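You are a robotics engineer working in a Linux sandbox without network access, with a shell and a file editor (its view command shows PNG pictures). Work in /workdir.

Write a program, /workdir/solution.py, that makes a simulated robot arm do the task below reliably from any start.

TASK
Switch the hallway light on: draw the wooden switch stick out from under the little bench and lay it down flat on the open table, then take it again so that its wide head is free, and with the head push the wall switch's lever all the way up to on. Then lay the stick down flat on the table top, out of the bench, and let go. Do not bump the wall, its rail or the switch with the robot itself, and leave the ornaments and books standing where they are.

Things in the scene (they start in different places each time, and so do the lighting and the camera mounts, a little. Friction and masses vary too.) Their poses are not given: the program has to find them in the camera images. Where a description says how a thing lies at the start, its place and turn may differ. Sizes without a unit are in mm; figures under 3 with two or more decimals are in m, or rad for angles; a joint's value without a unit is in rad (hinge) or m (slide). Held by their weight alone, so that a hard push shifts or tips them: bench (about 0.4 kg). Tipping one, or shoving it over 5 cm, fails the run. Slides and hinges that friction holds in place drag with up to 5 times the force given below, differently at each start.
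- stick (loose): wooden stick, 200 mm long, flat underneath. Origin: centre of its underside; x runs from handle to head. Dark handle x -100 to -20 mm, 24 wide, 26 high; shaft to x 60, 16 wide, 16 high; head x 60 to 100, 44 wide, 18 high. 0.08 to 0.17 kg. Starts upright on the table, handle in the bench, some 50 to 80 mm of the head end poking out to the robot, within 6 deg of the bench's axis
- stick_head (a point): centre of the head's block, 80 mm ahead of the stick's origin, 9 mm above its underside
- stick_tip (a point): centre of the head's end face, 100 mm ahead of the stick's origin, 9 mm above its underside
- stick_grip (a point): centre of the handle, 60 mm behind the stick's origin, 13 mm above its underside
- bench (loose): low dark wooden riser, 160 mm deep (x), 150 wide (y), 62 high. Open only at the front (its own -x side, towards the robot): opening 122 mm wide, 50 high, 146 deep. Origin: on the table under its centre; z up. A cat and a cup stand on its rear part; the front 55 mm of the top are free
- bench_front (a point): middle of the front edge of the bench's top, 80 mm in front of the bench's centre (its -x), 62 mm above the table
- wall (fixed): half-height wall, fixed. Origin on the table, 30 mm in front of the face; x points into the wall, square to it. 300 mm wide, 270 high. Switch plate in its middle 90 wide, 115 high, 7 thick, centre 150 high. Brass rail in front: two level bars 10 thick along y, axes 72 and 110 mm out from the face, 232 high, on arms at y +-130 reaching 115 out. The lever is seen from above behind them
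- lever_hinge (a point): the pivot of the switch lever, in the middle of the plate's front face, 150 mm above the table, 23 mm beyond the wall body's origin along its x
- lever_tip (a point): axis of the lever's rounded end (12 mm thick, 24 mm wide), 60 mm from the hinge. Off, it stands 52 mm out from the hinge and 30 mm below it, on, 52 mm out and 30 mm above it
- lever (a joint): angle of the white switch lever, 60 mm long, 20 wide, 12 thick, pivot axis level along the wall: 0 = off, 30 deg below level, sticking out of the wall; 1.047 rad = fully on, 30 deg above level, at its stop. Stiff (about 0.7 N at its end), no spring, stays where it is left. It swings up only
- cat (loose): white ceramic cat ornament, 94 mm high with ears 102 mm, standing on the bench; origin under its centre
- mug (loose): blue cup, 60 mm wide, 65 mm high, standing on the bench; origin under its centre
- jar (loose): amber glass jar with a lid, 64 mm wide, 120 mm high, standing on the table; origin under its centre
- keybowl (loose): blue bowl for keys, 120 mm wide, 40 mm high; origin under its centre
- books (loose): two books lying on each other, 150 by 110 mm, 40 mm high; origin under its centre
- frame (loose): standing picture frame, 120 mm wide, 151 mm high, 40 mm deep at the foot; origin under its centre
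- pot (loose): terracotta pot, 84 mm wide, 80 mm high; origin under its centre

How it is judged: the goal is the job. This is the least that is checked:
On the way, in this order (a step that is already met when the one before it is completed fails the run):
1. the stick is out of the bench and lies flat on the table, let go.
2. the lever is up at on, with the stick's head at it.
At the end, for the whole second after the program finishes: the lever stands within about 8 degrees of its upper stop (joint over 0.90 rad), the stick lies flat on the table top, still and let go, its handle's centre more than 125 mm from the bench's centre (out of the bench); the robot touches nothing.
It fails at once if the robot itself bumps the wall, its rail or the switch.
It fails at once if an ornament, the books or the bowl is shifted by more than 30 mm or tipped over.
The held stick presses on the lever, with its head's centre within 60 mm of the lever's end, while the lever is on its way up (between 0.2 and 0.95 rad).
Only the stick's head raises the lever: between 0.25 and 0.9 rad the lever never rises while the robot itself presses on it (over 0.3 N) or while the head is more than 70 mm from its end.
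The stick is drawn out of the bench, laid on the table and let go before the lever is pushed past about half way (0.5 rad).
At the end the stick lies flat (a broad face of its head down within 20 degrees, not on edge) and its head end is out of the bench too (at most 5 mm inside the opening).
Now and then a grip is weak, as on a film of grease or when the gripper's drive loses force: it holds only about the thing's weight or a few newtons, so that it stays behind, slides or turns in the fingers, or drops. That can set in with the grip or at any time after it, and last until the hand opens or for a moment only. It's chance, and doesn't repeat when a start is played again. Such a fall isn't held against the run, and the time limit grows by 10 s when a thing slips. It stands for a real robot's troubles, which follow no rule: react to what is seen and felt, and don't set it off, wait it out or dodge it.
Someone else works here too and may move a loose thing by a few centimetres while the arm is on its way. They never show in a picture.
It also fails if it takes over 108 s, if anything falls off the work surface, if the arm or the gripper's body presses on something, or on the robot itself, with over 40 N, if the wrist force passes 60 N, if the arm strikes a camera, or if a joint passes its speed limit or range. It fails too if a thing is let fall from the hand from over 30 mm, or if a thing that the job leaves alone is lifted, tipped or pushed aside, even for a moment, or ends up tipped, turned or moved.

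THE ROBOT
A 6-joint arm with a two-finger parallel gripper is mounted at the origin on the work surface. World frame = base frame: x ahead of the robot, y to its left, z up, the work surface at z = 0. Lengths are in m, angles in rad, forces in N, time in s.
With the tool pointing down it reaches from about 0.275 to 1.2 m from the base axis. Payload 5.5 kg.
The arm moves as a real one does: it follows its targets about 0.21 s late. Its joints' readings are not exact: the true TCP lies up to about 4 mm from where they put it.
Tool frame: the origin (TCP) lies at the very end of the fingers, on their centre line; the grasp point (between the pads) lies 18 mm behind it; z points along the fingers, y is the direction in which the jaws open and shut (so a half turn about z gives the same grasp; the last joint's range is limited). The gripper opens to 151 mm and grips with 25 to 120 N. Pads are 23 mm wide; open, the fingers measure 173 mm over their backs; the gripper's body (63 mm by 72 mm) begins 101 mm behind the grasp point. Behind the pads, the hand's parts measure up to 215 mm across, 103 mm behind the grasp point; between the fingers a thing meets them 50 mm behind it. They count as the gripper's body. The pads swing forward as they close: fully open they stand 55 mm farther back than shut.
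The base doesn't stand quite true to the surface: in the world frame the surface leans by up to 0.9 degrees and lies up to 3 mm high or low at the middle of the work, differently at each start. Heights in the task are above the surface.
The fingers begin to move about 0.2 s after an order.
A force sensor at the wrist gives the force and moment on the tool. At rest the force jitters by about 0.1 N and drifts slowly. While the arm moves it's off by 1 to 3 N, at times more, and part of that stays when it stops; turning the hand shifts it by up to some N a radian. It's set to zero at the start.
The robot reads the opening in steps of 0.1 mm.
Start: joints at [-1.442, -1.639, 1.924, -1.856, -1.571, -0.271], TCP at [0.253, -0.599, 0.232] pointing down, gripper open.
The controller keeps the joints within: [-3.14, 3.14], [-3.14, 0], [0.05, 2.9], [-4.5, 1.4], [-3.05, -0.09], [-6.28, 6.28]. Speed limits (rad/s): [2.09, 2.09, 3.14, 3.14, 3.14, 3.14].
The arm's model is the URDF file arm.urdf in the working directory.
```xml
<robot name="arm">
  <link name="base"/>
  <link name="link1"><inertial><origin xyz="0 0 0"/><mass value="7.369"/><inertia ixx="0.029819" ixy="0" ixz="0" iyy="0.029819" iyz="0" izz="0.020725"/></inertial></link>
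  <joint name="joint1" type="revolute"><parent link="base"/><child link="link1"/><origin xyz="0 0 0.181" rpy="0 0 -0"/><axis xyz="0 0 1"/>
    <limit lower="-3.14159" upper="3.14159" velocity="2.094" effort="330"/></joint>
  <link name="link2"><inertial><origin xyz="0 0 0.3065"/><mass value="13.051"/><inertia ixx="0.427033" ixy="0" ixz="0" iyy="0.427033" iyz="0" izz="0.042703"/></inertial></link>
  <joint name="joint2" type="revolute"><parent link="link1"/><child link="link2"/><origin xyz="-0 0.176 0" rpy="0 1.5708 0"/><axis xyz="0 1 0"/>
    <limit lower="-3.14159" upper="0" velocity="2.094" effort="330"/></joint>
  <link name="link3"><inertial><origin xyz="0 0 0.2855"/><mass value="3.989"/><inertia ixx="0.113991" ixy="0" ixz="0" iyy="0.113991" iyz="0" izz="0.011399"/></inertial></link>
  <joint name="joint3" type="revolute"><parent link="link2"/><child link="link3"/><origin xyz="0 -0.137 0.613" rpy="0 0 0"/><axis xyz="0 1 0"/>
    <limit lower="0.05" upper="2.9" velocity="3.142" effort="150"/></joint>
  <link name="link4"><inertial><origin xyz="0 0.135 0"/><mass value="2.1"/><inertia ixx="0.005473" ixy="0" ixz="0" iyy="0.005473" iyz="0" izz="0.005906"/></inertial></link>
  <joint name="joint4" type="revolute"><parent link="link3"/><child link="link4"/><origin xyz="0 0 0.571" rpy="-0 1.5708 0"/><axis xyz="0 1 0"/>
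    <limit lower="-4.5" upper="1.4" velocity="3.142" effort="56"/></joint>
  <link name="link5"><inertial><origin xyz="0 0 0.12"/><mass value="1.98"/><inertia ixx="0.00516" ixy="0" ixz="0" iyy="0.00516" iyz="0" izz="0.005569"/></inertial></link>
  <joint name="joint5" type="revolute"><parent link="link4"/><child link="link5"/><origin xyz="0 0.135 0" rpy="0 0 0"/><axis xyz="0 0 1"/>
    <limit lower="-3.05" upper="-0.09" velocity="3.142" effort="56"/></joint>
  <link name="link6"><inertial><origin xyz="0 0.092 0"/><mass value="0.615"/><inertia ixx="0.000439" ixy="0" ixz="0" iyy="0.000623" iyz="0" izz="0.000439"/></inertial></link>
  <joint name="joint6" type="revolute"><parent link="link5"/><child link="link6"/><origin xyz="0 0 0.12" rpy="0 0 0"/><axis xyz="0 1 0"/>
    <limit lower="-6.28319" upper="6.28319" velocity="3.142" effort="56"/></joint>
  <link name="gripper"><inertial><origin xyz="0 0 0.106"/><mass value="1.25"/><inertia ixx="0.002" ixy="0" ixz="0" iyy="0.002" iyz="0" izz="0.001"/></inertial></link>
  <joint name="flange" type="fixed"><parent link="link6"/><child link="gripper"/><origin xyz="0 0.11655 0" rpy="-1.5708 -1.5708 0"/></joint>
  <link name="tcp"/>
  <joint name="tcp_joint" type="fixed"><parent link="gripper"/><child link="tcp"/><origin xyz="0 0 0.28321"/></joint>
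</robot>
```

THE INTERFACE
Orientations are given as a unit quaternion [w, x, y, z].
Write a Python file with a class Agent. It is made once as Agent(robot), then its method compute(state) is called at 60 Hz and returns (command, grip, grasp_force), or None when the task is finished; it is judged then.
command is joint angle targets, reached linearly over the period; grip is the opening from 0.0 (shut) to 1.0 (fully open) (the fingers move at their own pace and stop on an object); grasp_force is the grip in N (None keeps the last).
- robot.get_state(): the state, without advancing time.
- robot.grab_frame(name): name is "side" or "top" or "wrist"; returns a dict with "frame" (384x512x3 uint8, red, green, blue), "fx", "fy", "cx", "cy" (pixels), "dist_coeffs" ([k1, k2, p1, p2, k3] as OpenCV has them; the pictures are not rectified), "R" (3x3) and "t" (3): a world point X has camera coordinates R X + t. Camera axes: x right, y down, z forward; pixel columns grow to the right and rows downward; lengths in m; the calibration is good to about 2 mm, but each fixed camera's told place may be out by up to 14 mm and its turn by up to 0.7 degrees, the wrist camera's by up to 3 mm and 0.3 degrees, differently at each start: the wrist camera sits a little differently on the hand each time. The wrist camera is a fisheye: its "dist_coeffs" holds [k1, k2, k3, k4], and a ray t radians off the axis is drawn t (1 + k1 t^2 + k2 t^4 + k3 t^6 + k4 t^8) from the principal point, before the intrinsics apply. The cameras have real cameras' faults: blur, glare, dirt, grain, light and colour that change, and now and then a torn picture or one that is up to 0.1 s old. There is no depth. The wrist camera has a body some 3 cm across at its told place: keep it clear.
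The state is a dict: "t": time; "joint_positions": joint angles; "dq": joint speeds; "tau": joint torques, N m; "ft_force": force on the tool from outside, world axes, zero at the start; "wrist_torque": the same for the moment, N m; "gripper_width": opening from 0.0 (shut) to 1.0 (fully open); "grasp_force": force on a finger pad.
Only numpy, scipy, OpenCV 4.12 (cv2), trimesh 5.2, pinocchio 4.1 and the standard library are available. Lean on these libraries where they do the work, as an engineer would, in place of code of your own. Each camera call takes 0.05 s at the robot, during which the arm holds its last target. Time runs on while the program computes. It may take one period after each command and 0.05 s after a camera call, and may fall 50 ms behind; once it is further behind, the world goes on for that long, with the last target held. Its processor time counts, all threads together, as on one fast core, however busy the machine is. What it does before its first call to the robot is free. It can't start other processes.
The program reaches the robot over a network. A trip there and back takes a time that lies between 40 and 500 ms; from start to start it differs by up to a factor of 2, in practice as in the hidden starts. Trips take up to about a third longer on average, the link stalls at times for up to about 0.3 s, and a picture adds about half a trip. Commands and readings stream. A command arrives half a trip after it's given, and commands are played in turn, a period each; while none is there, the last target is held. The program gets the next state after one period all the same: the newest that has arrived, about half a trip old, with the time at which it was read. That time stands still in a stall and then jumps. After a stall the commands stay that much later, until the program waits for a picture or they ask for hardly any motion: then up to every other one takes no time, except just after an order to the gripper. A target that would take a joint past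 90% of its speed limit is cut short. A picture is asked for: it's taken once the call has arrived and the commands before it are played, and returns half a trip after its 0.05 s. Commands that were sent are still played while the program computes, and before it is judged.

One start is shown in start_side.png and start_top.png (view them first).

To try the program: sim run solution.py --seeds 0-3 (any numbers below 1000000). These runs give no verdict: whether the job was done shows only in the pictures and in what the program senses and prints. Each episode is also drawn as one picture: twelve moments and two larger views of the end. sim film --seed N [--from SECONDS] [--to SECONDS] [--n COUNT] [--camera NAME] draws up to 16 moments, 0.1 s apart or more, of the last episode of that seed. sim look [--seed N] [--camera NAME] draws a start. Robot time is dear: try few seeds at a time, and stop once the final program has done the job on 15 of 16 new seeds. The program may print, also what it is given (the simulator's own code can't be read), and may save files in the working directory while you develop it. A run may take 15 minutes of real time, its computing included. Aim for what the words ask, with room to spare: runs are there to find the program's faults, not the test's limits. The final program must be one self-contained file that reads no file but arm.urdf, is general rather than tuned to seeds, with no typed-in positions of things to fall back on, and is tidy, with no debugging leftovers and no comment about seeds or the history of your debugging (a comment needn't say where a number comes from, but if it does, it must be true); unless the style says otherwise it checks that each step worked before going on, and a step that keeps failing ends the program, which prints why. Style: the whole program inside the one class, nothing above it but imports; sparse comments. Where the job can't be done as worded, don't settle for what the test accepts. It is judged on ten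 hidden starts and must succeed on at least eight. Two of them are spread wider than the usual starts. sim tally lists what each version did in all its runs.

View /workdir/start_side.png

View /workdir/start_top.png

```bash
cd /workdir; ls -la; cat arm.urdf | head -5; sim --help; nproc; python3 -V
```

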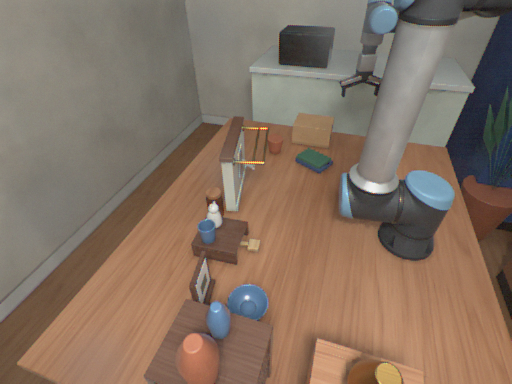

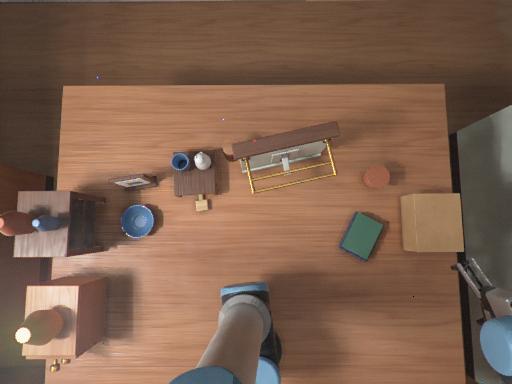

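```text
total 548
drwxr-xr-x  3 agent agent   4096 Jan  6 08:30 .
drwxr-xr-x 23 root  root    4096 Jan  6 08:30 ..
-rw-r--r--  1 agent agent   2863 Jan  1  1970 arm.urdf
drwxr-xr-x  2 agent agent   4096 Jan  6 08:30 pics
-rw-r--r--  1 agent agent 278544 Jan  1  1970 start_side.png
-rw-r--r--  1 agent agent 261557 Jan  1  1970 start_top.png
<robot name="arm">
  <link name="base"/>
  <link name="link1"><inertial><origin xyz="0 0 0"/><mass value="7.369"/><inertia ixx="0.029819" ixy="0" ixz="0" iyy="0.029819" iyz="0" izz="0.020725"/></inertial></link>
  <joint name="joint1" type="revolute"><parent link="base"/><child link="link1"/><origin xyz="0 0 0.181" rpy="0 0 -0"/><axis xyz="0 0 1"/>
    <limit lower="-3.14159" upper="3.14159" velocity="2.094" effort="330"/></joint>
usage: sim [-h] {run,look,film,tally} ...

positional arguments:
  {run,look,film,tally}

options:
  -h, --help            show this help message and exit
4
Python 3.13.15
```

```bash
cd /workdir; sim run --help; sim look --help; sim film --help; sim tally; for s in 0 1 2; do sim look --seed $s; done; ls pics
```

```text
usage: sim run [-h] [--seeds SEEDS] [--film] program

positional arguments:
  program

options:
  -h, --help     show this help message and exit
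  --seeds SEEDS
  --film
usage: sim look [-h] [--seed SEED] [--camera CAMERA]

options:
  -h, --help       show this help message and exit
  --seed SEED
  --camera CAMERA
usage: sim film [-h] [--seed SEED] [--from START] [--to STOP] [--n N]
                [--camera CAMERA]

options:
  -h, --help       show this help message and exit
  --seed SEED
  --from START
  --to STOP
  --n N
  --camera CAMERA
no runs yet
picture: /workdir/pics/look_1.png
picture: /workdir/pics/look_2.png
picture: /workdir/pics/look_3.png
look_1.png
look_2.png
look_3.png
```

View /workdir/pics/look_1.png

View /workdir/pics/look_2.png

View /workdir/pics/look_3.png

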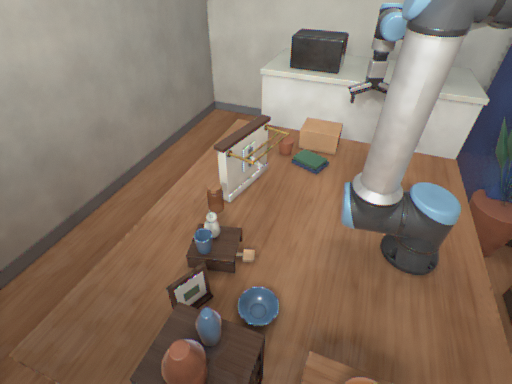

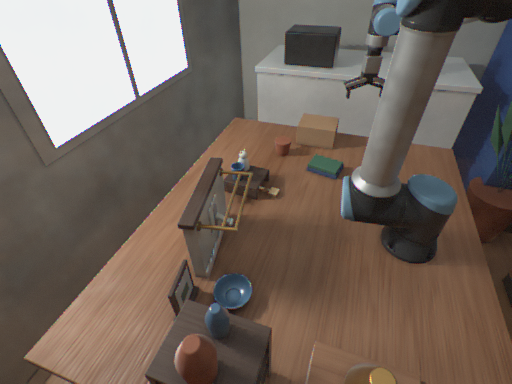

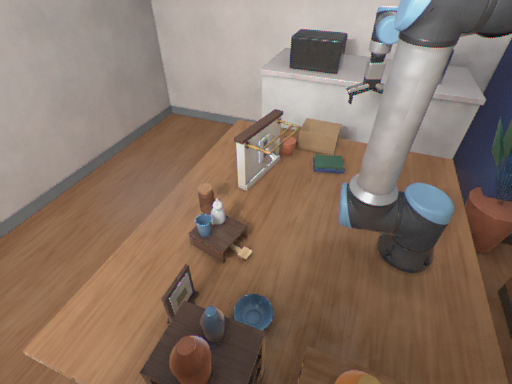

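```bash
cd /workdir; for s in 0 1 2 3 4 5 6 7 8 9 10 11; do sim look --seed $s --camera top; done >/dev/null; sim look --seed 0 --camera wrist; python3 -c "
import cv2,numpy as np
I=[cv2.imread(f'pics/look_{i}.png') for i in range(4,16)]
print(I[0].shape)
cv2.imwrite('m.png',np.vstack([np.hstack(I[i:i+3]) for i in range(0,12,3)]))"
```

View /workdir/m.png

View /workdir/pics/look_16.png

```text
picture: /workdir/pics/look_16.png
(384, 512, 3)
```

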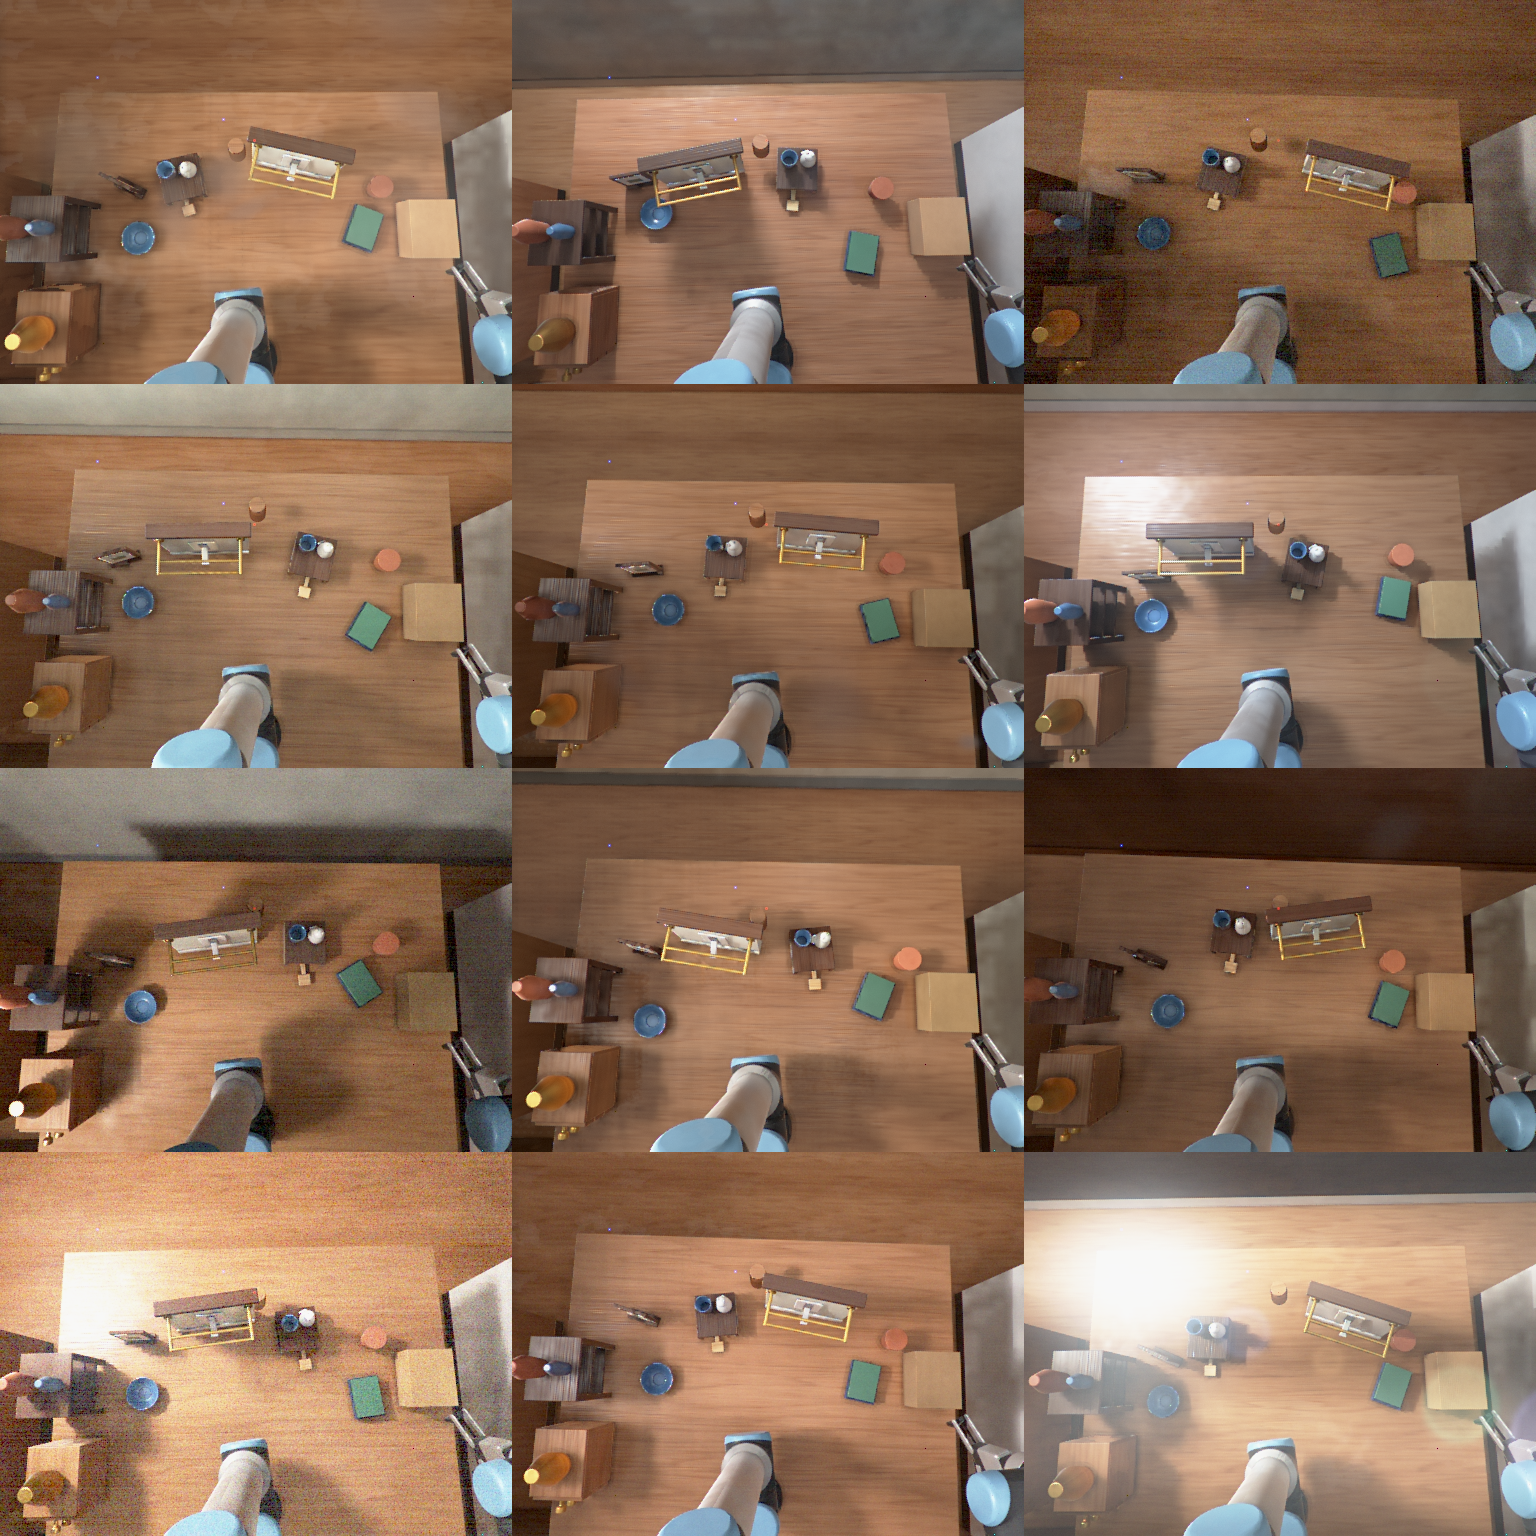

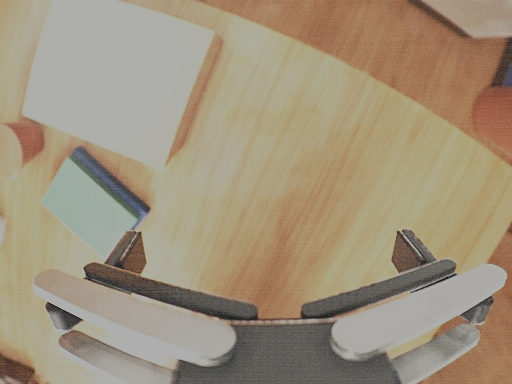

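```bash
cd /workdir; mkdir -p dev data; cat > dev/ex0.py <<'E'
import numpy as np, pinocchio as pin, pickle
class Agent:
    def __init__(s, robot):
        s.r=robot; s.m=pin.buildModelFromUrdf('arm.urdf'); s.d=s.m.createData(); s.f=s.m.getFrameId('tcp')
    def compute(s,st):
        np.set_printoptions(precision=4,suppress=True)
        print(st)
        pin.framesForwardKinematics(s.m,s.d,np.array(st['joint_positions'])); T=s.d.oMf[s.f].homogeneous; print(T)
        for n in ['top','side','wrist']:
            f=s.r.grab_frame(n); print(n,{k:v for k,v in f.items() if k!='frame'}); R=np.array(f['R']);t=np.array(f['t']);print('C',-R.T@t, s.r.get_state()['t'])
        print('cam in tool',T[:3,:3].T@(-R.T@t-T[:3,3]),T[:3,:3].T@R.T)
E
time sim run dev/ex0.py --seeds 0
```

```text
seed 0: ran (2.18 s)
  peaks (forces smoothed over 0.04 s; joint_speed as a share of its limit): {'wrist_N': 0.04, 'joint_speed': 0.0}
  printed:
    {'t': 0.0, 'joint_positions': array([-1.442 , -1.6387,  1.9242, -1.8563, -1.5708, -0.271 ]), 'dq': array([ 0.0005, -0.0004, -0.0014, -0.0006, -0.0018,  0.0002]), 'tau': array([ -0.2923, -39.9108, -47.3021,  -4.5645,  -0.0074,   0.0056]), 'ft_force': array([0., 0., 0.]), 'wrist_torque': array([-0.    , -0.0005,  0.0003]), 'grasp_force': 0.0, 'gripper_width': 0.9998938992042441}
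    [[ 0.3892 -0.9211 -0.      0.253 ]
     [-0.9211 -0.3892  0.     -0.5987]
     [-0.      0.     -1.      0.232 ]
     [ 0.      0.      0.      1.    ]]
    top {'fx': 330.31466666666665, 'fy': 330.31466666666665, 'cx': 255.5, 'cy': 191.5, 'dist_coeffs': array([-0.,  0.,  0.,  0.,  0.]), 'R': array([[-0.013 , -0.9999, -0.0071],
           [-0.9899,  0.0139, -0.1411],
           [ 0.1412,  0.0052, -0.99  ]]), 't': array([-0.0146,  0.597 ,  1.1736])}
    C [ 0.4251 -0.029   1.246 ] 0.1917
    side {'fx': 293.08000000000004, 'fy': 293.168, 'cx': 257.48400000000004, 'cy': 186.324, 'dist_coeffs': array([-0.0326,  0.0369, -0.0002, -0.0002, -0.0128]), 'R': array([[-0.9341, -0.3565,  0.0169],
           [-0.2405,  0.5939, -0.7678],
           [ 0.2637, -0.7212, -0.6405]]), 't': array([0.5348, 0.2293, 1.0424])}
    C [0.2799 0.8063 0.8348] 0.5083
    wrist {'fx': 335.44000000000005, 'fy': 335.20000000000005, 'cx': 255.5, 'cy': 191.5, 'dist_coeffs': array([-0.012,  0.   ,  0.   ,  0.   ]), 'R': array([[-0.9217, -0.388 ,  0.0004],
           [-0.3622,  0.8607,  0.3578],
           [-0.1392,  0.3296, -0.9338]]), 't': array([0.0106, 0.5362, 0.6932])}
    C [ 0.3005 -0.6859  0.4555] 0.8083
    cam in tool [ 0.0987 -0.0098 -0.2235] [[-0.0014 -0.9338 -0.3578]
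     [ 1.     -0.0014 -0.0001]
     [-0.0004 -0.3578  0.9338]]
1 run

real	0m2.950s
user	0m0.024s
sys	0m0.007s
```

```bash
cd /workdir; cat > dev/ex1.py <<'E'
import numpy as np, pickle, os
class Agent:
    def __init__(s, robot): s.r=robot
    def compute(s,st):
        F=[s.r.grab_frame(n) for n in ['top','top','top','side']]
        n='data/t_%d.pkl'%(F[0]['frame'].astype(np.int64).sum()); pickle.dump(F,open(n,'wb')); print(n,s.r.get_state()['t'])
E
sim run dev/ex1.py --seeds 0-15 | grep -E "data/" | awk '{print NR-1,$1,$2}' > dev/top.txt; cat dev/top.txt; ls data | wc -l
```

```text
0 data/t_65791875.pkl 1.0917
1 data/t_65419672.pkl 1.0833
2 data/t_50503210.pkl 0.9083
3 data/t_67337842.pkl 0.8
4 data/t_52247915.pkl 1.0333
5 data/t_70324598.pkl 1.3417
6 data/t_57428628.pkl 0.8333
7 data/t_60738354.pkl 1.075
8 data/t_40198649.pkl 1.0083
9 data/t_92287373.pkl 0.85
10 data/t_67542308.pkl 1.1167
11 data/t_92883215.pkl 1.1667
12 data/t_76211721.pkl 1.25
13 data/t_49677401.pkl 1.2167
14 data/t_60475659.pkl 1.1083
15 data/t_62169118.pkl 1.0667
16
```

```bash
cd /workdir; cat > dev/v1.py <<'E'
import numpy as np,cv2,pickle
out=[]
for l in open('dev/top.txt'):
    F=pickle.load(open(l.split()[1],'rb')); f=F[0]
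    im=np.median([g['frame'] for g in F[:3]],0).astype(np.uint8)
    X,Y=np.meshgrid(np.arange(.8,.2,-.002),np.arange(.55,-.55,-.002),indexing='ij')
    P=np.stack([X,Y,0*X+.02],-1)@f['R'].T+f['t']
    u=P[...,0]/P[...,2]*f['fx']+f['cx'];v=P[...,1]/P[...,2]*f['fy']+f['cy']
    out.append(cv2.remap(im,u.astype('f'),v.astype('f'),cv2.INTER_CUBIC)[...,::-1])
cv2.imwrite('m.png',np.vstack([np.hstack(out[i:i+3]) for i in range(0,15,3)]))
E
python3 dev/v1.py
```

View /workdir/m.png

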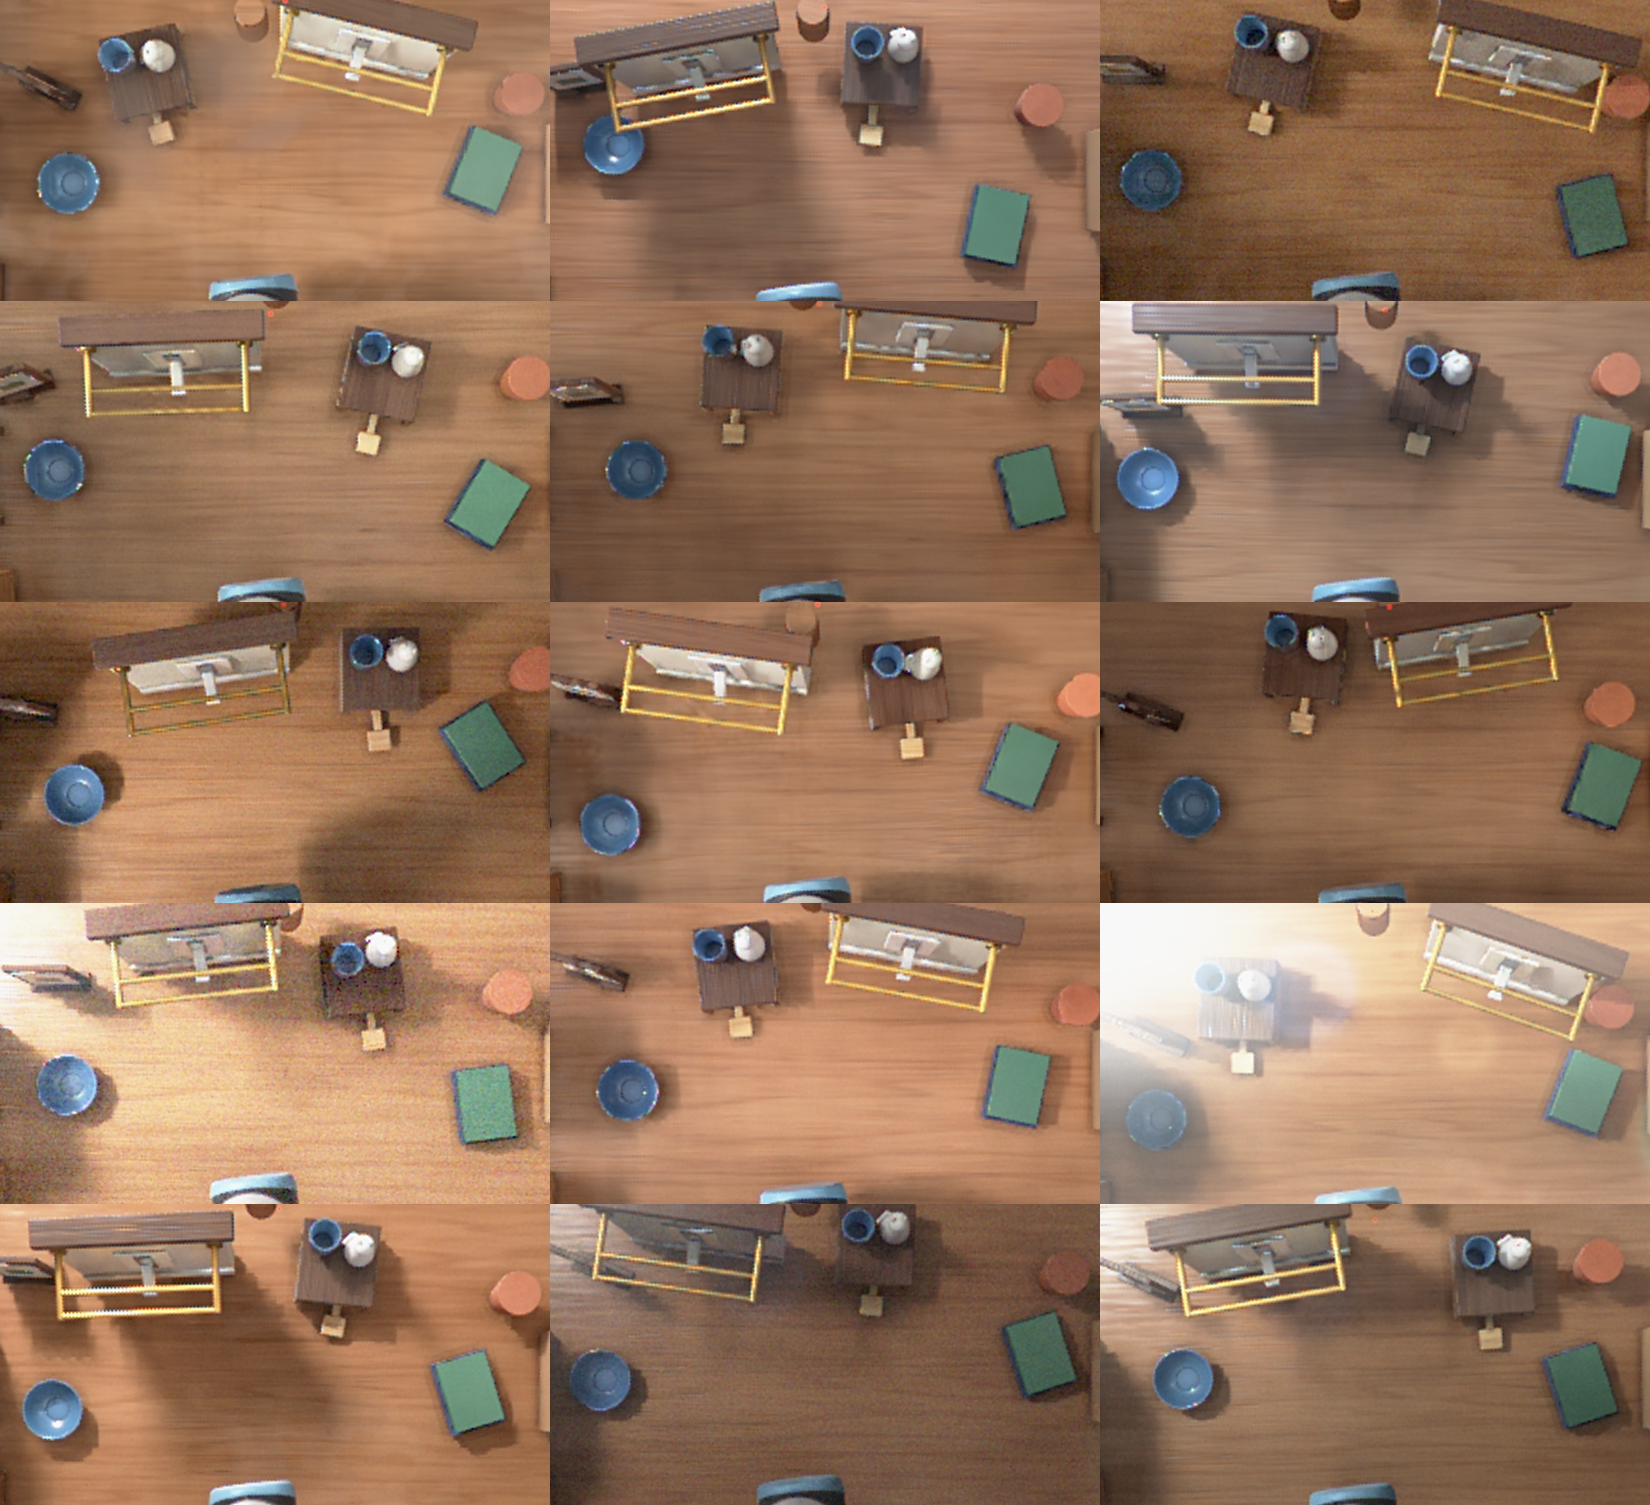

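```bash
cd /workdir; cat > dev/vis.py <<'E'
import numpy as np,cv2,pickle,time
cv2.setNumThreads(1)
def rotz(a): c,s=np.cos(a),np.sin(a); return np.array([[c,-s,0],[s,c,0],[0,0,1.]])
def project(v,P):
    C=P@v['R'].T+v['t']; d=v['dist_coeffs']
    if len(d)==4:
        r=np.hypot(C[...,0],C[...,1])+1e-9; t=np.arctan2(r,C[...,2]); t2=t*t
        k=t*(1+t2*(d[0]+t2*(d[1]+t2*(d[2]+t2*d[3]))))/r
    else:
        r2=(C[...,0]**2+C[...,1]**2)/C[...,2]**2; k=(1+r2*(d[0]+r2*(d[1]+r2*d[4])))/C[...,2]
    return np.stack([C[...,0]*k*v['fx']+v['cx'],C[...,1]*k*v['fy']+v['cy']],-1)
def prep(F):
    v=dict(F[0]); v['frame']=np.median([g['frame'] for g in F],0).astype(np.uint8)
    v['log']=np.log(cv2.GaussianBlur(v['frame'].astype('f'),(0,0),.6)+20); return v
def rect(x0,x1,y,z): return [(x0,-y,x0,y,z),(x1,-y,x1,y,z),(x0,-y,x1,-y,z),(x0,y,x1,y,z)]
def search(v,segs,c,half,yaws,res,piece):
    pcs=[]
    for x0,y0,x1,y1,z in segs:
        n=max(1,round((abs(x1-x0)+abs(y1-y0))/piece))
        for f in (np.arange(n)+.5)/n: pcs.append((z,int(x0!=x1),round((x0+f*(x1-x0))/res),round((y0+f*(y1-y0))/res)))
    m=np.abs(np.array(pcs)[:,2:]).max(0).astype(int)+4; h=int(half/res); best=[]
    gx,gy=np.meshgrid(np.arange(-h-m[0],h+m[0]+1)*res,np.arange(-h-m[1],h+m[1]+1)*res,indexing='ij'); L=int(piece/res)|1
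    for a in yaws:
        tot=0;maps={}
        G=np.stack([gx,gy,0*gx],-1)@rotz(a).T+[c[0],c[1],0]
        for z in {p[0] for p in pcs}:
            im=cv2.remap(v['log'],project(v,G+[0,0,z]).astype('f'),None,cv2.INTER_LINEAR,borderMode=cv2.BORDER_REPLICATE)
            for ax in (0,1):
                D=cv2.blur(cv2.Sobel(im,-1,ax,1-ax,scale=1/8),(1,L) if ax else (L,1)); E=np.sqrt((D*D).sum(-1))
                maps[z,ax]=E/(E+2*cv2.blur(E,(31,31))+.01)
        for z,ax,i,j in pcs: tot=tot+maps[z,ax][m[0]+i:m[0]+i+2*h+1,m[1]+j:m[1]+j+2*h+1]
        tot=tot/len(pcs)
        for k in range(2):
            i,j=np.unravel_index(tot.argmax(),tot.shape); best.append((tot[i,j],*G[m[0]+i,m[1]+j,:2],a)); tot[max(0,i-8):i+9,max(0,j-8):j+9]=0
    return sorted(best)[::-1]
def draw(im,v,segs,p,s=2,col=(0,255,0)):
    for x0,y0,x1,y1,z in segs:
        P=np.linspace([x0,y0,z],[x1,y1,z],8)@rotz(p[2]).T+[p[0],p[1],0]
        cv2.polylines(im,[((project(v,P)+.5)*s).astype(np.int32)],False,col,1)
WALL=[(x,-.13,x,.13,.232) for x in(-.085,-.075,-.047,-.037)]+[(-.085,y,.02,y,.232) for y in(-.135,-.125,.125,.135)]+rect(.025,.072,.155,.275)
BENCH=rect(-.08,.08,.075,.062)
HEAD=rect(.06,.1,.022,.018)+[(.035,y,.06,y,.016) for y in(-.008,.008)]
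if __name__=='__main__':
  out=[]
  for l in open('dev/top.txt'):
    v=prep(pickle.load(open(l.split()[1],'rb'))[:3]); im=cv2.resize(v['frame'],None,fx=3,fy=3,interpolation=cv2.INTER_CUBIC)
    for M,pc in((WALL,.04),(BENCH,.04)):
        t=time.time();b=search(v,M,(.65,0),.33,np.radians(np.arange(-33,34,3)),.004,pc); 
        sec=[q for q in b if np.hypot(q[1]-b[0][1],q[2]-b[0][2])>.03][0]
        print(l.split()[0],np.round(b[0],3),np.round(sec,3),round(time.time()-t,2)); draw(im,v,M,b[0][1:],3)
    b=b[0]; b=search(v,HEAD,np.array(b[1:3])+(rotz(b[3])@[-.045,0,0])[:2],.04,b[3]+np.pi+np.radians([-6,-3,0,3,6]),.002,.02); print('  head',np.round(b[0],3));draw(im,v,HEAD,b[0][1:],3)
    out.append(im[330:690,400:1200,::-1])
  cv2.imwrite('m.png',np.vstack([np.hstack(out[i:i+2]) for i in range(2,12,2)]))
E
python3 dev/vis.py
```

View /workdir/m.png

```text
0 [ 0.548  0.659 -0.152 -0.262] [ 0.44   0.631 -0.256 -0.262] 0.21
0 [ 0.521  0.64  -0.239 -0.209] [0.497 0.65  0.248 0.262] 0.09
  head [ 0.27   0.596 -0.25   3.037]
1 [0.516 0.622 0.23  0.157] [0.435 0.629 0.196 0.209] 0.21
1 [ 0.542  0.664 -0.109 -0.052] [ 0.493  0.59  -0.124  0.   ] 0.09
  head [ 0.688  0.61  -0.1    3.037]
2 [ 0.527  0.628 -0.251 -0.262] [ 0.43   0.61  -0.323 -0.209] 0.21
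2 [ 0.538  0.675  0.2   -0.262] [ 0.489  0.64  -0.202 -0.209] 0.09
  head [0.704 0.631 0.21  2.88 ]
3 [0.516 0.633 0.179 0.052] [0.381 0.636 0.035 0.052] 0.21
3 [ 0.563  0.644 -0.214 -0.157] [0.508 0.634 0.128 0.   ] 0.09
  head [ 0.725  0.595 -0.202  2.932]
4 [ 0.521  0.676 -0.176 -0.105] [ 0.402  0.659 -0.295 -0.105] 0.21
4 [ 0.564  0.654  0.16  -0.052] [ 0.545  0.684 -0.118 -0.052] 0.09
  head [0.687 0.616 0.18  3.089]
5 [0.553 0.646 0.224 0.   ] [ 0.435  0.651  0.32  -0.052] 0.21
5 [ 0.516  0.609 -0.114 -0.209] [ 0.471  0.506 -0.301 -0.052] 0.09
  head [ 0.708  0.593 -0.1    2.932]
6 [0.469 0.62  0.113 0.157] [0.396 0.687 0.123 0.157] 0.21
6 [ 0.517  0.658 -0.2    0.   ] [0.485 0.62  0.06  0.157] 0.09
  head [ 0.691  0.603 -0.199  3.246]
7 [ 0.527  0.611  0.188 -0.157] [ 0.438  0.626  0.283 -0.157] 0.21
7 [ 0.555  0.635 -0.16   0.157] [ 0.507  0.634 -0.229  0.052] 0.09
  head [ 0.722  0.589 -0.169  3.194]
8 [ 0.575  0.67  -0.155  0.157] [ 0.432  0.665 -0.119  0.157] 0.21
8 [ 0.548  0.681  0.135 -0.052] [ 0.522  0.679 -0.259  0.157] 0.08
  head [0.705 0.638 0.139 3.037]
9 [0.522 0.663 0.142 0.105] [0.414 0.673 0.051 0.105] 0.2
9 [ 0.508  0.64  -0.168  0.157] [0.496 0.666 0.078 0.105] 0.09
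  head [ 0.687  0.607 -0.185  3.299]
10 [ 0.523  0.667 -0.148 -0.157] [ 0.405  0.651 -0.251 -0.157] 0.21
10 [0.578 0.667 0.173 0.157] [ 0.529  0.644 -0.242 -0.157] 0.09
  head [0.681 0.631 0.179 3.246]
11 [ 0.499  0.626 -0.228 -0.314] [ 0.385  0.668 -0.241 -0.314] 0.2
11 [ 0.504  0.646 -0.18  -0.314] [ 0.484  0.707 -0.199 -0.314] 0.09
  head [ 0.255  0.602 -0.125  2.827]
12 [0.552 0.634 0.231 0.052] [0.434 0.636 0.196 0.052] 0.2
12 [ 0.562  0.673 -0.123 -0.105] [ 0.478  0.708  0.016 -0.367] 0.09
  head [ 0.677  0.636 -0.132  2.932]
13 [ 0.547  0.684  0.238 -0.157] [ 0.427  0.672  0.167 -0.157] 0.21
13 [ 0.504  0.713 -0.095 -0.052] [ 0.478  0.687 -0.148 -0.157] 0.09
  head [ 0.694  0.677 -0.1    3.037]
14 [0.583 0.655 0.199 0.157] [0.447 0.661 0.164 0.157] 0.2
14 [ 0.549  0.654 -0.224  0.052] [0.511 0.664 0.14  0.157] 0.1
  head [ 0.707  0.61  -0.222  3.246]
15 [ 0.581  0.649 -0.19  -0.262] [ 0.417  0.63  -0.26  -0.262] 0.21
15 [ 0.602  0.662  0.111 -0.105] [ 0.525  0.625 -0.279 -0.262] 0.09
  head [0.681 0.626 0.121 3.037]
```

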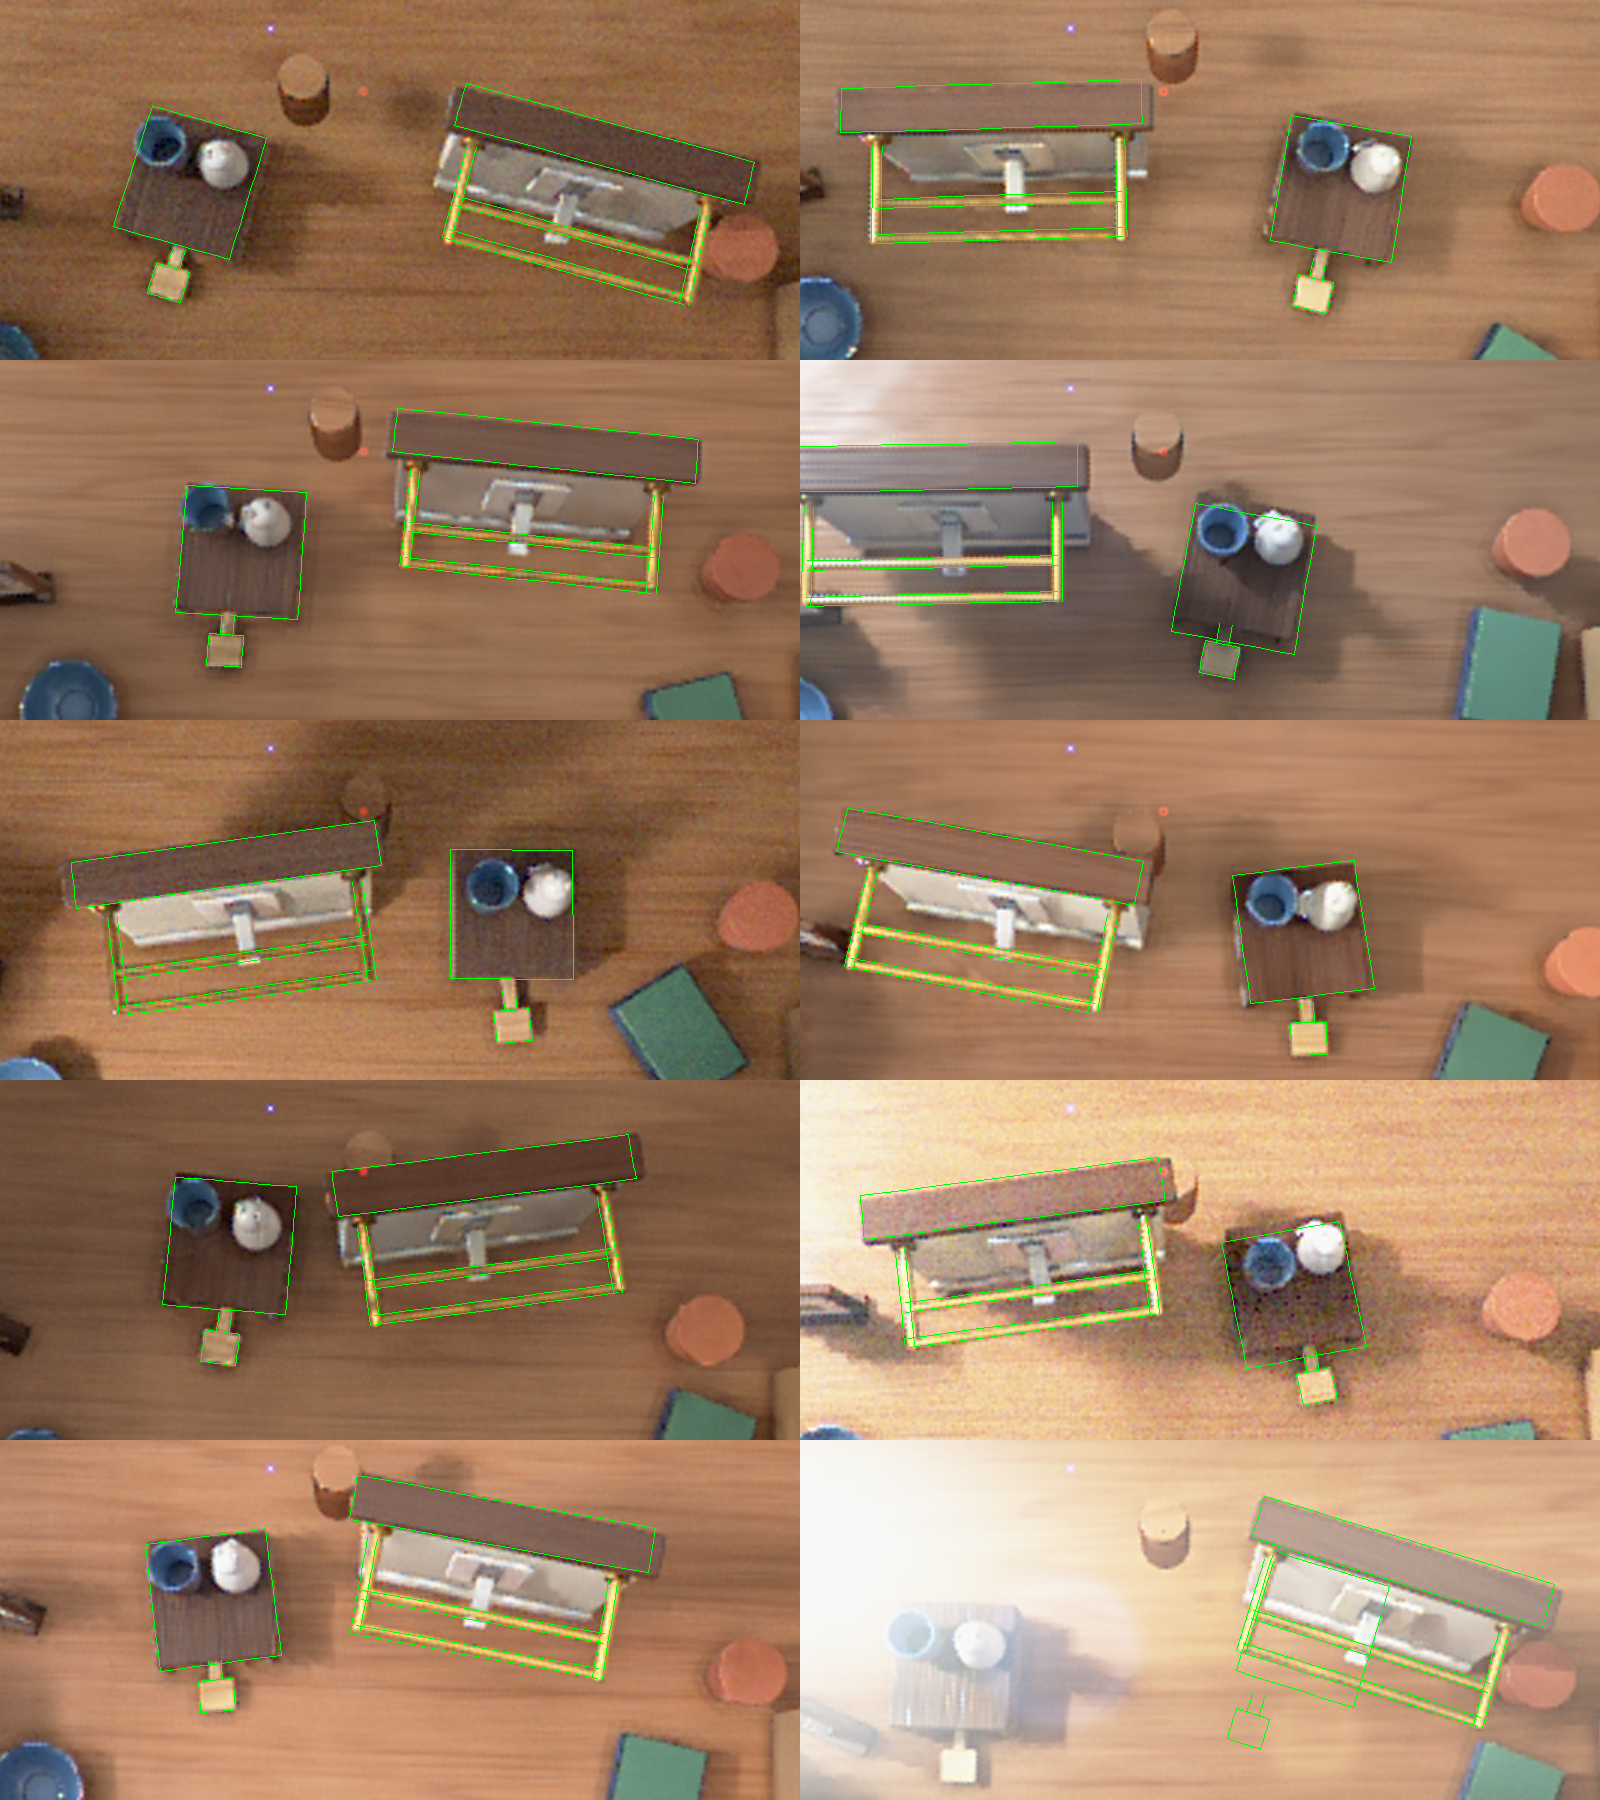

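```bash
cd /workdir; cat > dev/ex2.py <<'E'
import numpy as np, pinocchio as pin, pickle,sys
sys.path.insert(0,'/workdir/dev')
from vis import *
class Agent:
    def __init__(s, robot):
        s.r=robot; s.m=pin.buildModelFromUrdf('arm.urdf'); s.d=s.m.createData(); s.f=s.m.getFrameId('tcp'); s.g=s.run(); s.q=None; s.grip=1.;s.F={}
    def compute(s,st):
        s.st=st
        if s.q is None:
            s.q=np.array(st['joint_positions']); T=s.fk(s.q); s.pose=np.r_[T.translation,np.arctan2(T.rotation[1,0],T.rotation[0,0]),0]
        try: next(s.g)
        except StopIteration: return None
        return s.q,s.grip,60
    def fk(s,q): pin.framesForwardKinematics(s.m,s.d,q); return s.d.oMf[s.f].copy()
    def ik(s,p,q):
        T=pin.SE3(pin.rpy.rpyToMatrix(np.pi,-p[4],p[3]),p[:3].copy())
        for _ in range(3): q=q+np.linalg.solve(pin.computeFrameJacobian(s.m,s.d,q,s.f),pin.log6(s.fk(q).actInv(T)).vector)
        return q
    def move(s,p,v=.35):
        a=s.pose;p=np.array(p,float); n=int(60*max(.4,1.57*np.linalg.norm(p[:3]-a[:3])/v,np.abs(p-a)[3:].max()*1.57/1.5))
        for i in range(1,n+1):
            s.pose=a+(p-a)*(1-np.cos(np.pi*i/n))/2; s.q=s.ik(s.pose,s.q); yield
        for i in range(120):
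            yield
            if np.abs(s.st['joint_positions']-s.q).max()<.0006: break
        print('settle',i,np.round(s.q,2),np.round(s.st['ft_force'],1))
    def pic(s,k): s.F[k]=s.r.grab_frame('wrist'); s.F[k]['q']=s.st['joint_positions']
    def run(s):
        f=s.r.grab_frame('top'); v=prep([f]); ys=np.radians(np.arange(-33,34,3))
        w=search(v,WALL,(.65,0),.33,ys,.004,.04)[0][1:]
        b=[b for b in search(v,BENCH,(.65,-np.sign(w[1])*.17),.15,ys,.004,.04)][0]
        h=search(v,HEAD,np.array(b[1:3])+(rotz(b[3])@[-.045,0,0])[:2],.04,b[3]+np.pi+np.radians([-6,-3,0,3,6]),.002,.02)[0][1:]
        s.F.update(w=w,b=b[1:],h=h,top=f)
        W=lambda x,y,z,p:np.r_[rotz(w[2])@[x,y,z]+[w[0],w[1],0],w[2],p]
        H=lambda x,y,z:np.r_[rotz(h[2])@[x,y,z]+[h[0],h[1],0],h[2]-np.pi,0]
        s.grip=.55
        yield from s.move(s.pose+[0,0,.1,0,0])
        yield from s.move(W(-.13,0,.3,.4),.6); s.pic('w0')
        yield from s.move(W(-.18,.07,.16,.55)); s.pic('w1')
        yield from s.move(H(.17,0,.16)); s.pic('b0')
        yield from s.move(H(.1,0,.085)); s.pic('b1')
        s.grip=0
        yield from s.move(H(.2,0,.015)); s.pic('b2')
        f0=s.st['ft_force'].copy();L=[]
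        for i in range(400):
            s.pose[2]-=.005/60; s.q=s.ik(s.pose,s.q); yield
            L.append((s.pose[2]*1e3,s.fk(s.st['joint_positions']).translation[2]*1e3,s.st['ft_force'][2]-f0[2]))
            if L[-1][2]>3: break
        for i in range(30):
            s.pose[2]+=.02/60; s.q=s.ik(s.pose,s.q); yield
            L.append((s.pose[2]*1e3,s.fk(s.st['joint_positions']).translation[2]*1e3,s.st['ft_force'][2]-f0[2]))
        print(np.round(L[-40::3],2).tolist()); s.F['touch']=L
        n='data/w_%d.pkl'%(f['frame'].astype(np.int64).sum()); pickle.dump(s.F,open(n,'wb')); print(n)
E
sim run dev/ex2.py --seeds 0-2
```

```text
seed 0: stopped at 13.58 s: the force at the wrist passed 60 N (13.58 s, 0.24 s of it while the program computed)
  peaks (forces smoothed over 0.04 s; joint_speed as a share of its limit): {'wrist_N': 61.97, 'joint_speed': 0.42}
  printed:
    settle 44 [-1.44 -1.67  1.78 -1.67 -1.57 -0.27] [-0.   0.2 -0. ]
    settle 42 [-0.66 -2.14  2.27 -2.07 -1.42 -0.37] [-0.7 -0.2 -0.5]
    settle 45 [-0.56 -2.25  2.64 -2.49 -1.42 -0.25] [-0.6 -0.2 -0.2]
    settle 41 [ 0.07 -1.89  2.26 -1.93 -1.57 -0.19] [-0.7 -0.3 -0.3]
    settle 43 [ 0.1  -1.68  2.25 -2.13 -1.57 -0.17] [-1.6 -0.8  0.1]
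    settle 44 [ 0.06 -1.79  2.48 -2.26 -1.57 -0.2 ] [-0.8 -0.5 -0. ]
seed 1: stopped at 15.84 s: the force at the wrist passed 60 N (15.84 s, 0.26 s of it while the program computed)
  peaks (forces smoothed over 0.04 s; joint_speed as a share of its limit): {'wrist_N': 61.83, 'joint_speed': 0.69}
  printed:
    settle 47 [-1.44 -1.67  1.78 -1.67 -1.57 -0.27] [ 0.1  0.2 -0. ]
    settle 42 [ 0.03 -2.14  2.27 -2.1  -1.52 -0.11] [0.3 0.7 0. ]
    settle 50 [ 0.25 -2.14  2.61 -2.59 -1.62  0.08] [-0.1  0.9  0.2]
    settle 40 [-0.58 -1.98  2.31 -1.9  -1.57 -0.48] [0.5 0.5 0.2]
    settle 49 [-0.51 -1.76  2.31 -2.12 -1.57 -0.41] [0.3 0.7 0.1]
    settle 44 [-0.62 -1.89  2.54 -2.23 -1.57 -0.51] [0.5 0.5 0.1]
seed 2: ran (15.61 s, 0.23 s of it while the program computed)
  peaks (forces smoothed over 0.04 s; joint_speed as a share of its limit): {'wrist_N': 57.44, 'joint_speed': 0.57}
  printed:
    settle 41 [-1.44 -1.67  1.78 -1.67 -1.57 -0.27] [ 0.2 -0.1 -0.1]
    settle 37 [-0.96 -2.13  2.25 -1.99 -1.3  -0.71] [0.3 0.1 0.3]
    settle 40 [-1.04 -2.38  2.65 -2.22 -1.17 -0.75] [ 0.2  0.1 -0.1]
    settle 36 [ 0.15 -1.82  2.21 -1.96 -1.57  0.36] [-0.1 -0.1 -0.1]
    settle 40 [ 0.11 -1.64  2.21 -2.14 -1.57  0.32] [ 0.1 -0.2 -0.1]
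    settle 44 [ 0.18 -1.7   2.41 -2.29 -1.57  0.39] [-0.  -0.  -0.4]
    [[1.25, 3.13, 0.54], [1.0, 2.8, 0.34], [0.75, 2.54, 0.39], [0.5, 2.32, 6.3], [1.5, 2.21, 22.1], [2.5, 2.15, 32.44], [3.5, 2.09, 43.37], [4.5, 2.06, 53.27], [5.5, 2.06, 52.38], [6.5, 2.13, 40.62], [7.5, 2.27, 14.77], [8.5, 2.57, 0.03], [9.5, 3.04, 0.23], [10.5, 3.94, 0.71]]
    data/w_50503210.pkl
seed 0 drawn, picture: /workdir/pics/film_20_0.png
seed 1 drawn, picture: /workdir/pics/film_20_1.png
seed 2 drawn, picture: /workdir/pics/film_20_2.png
3 run
```

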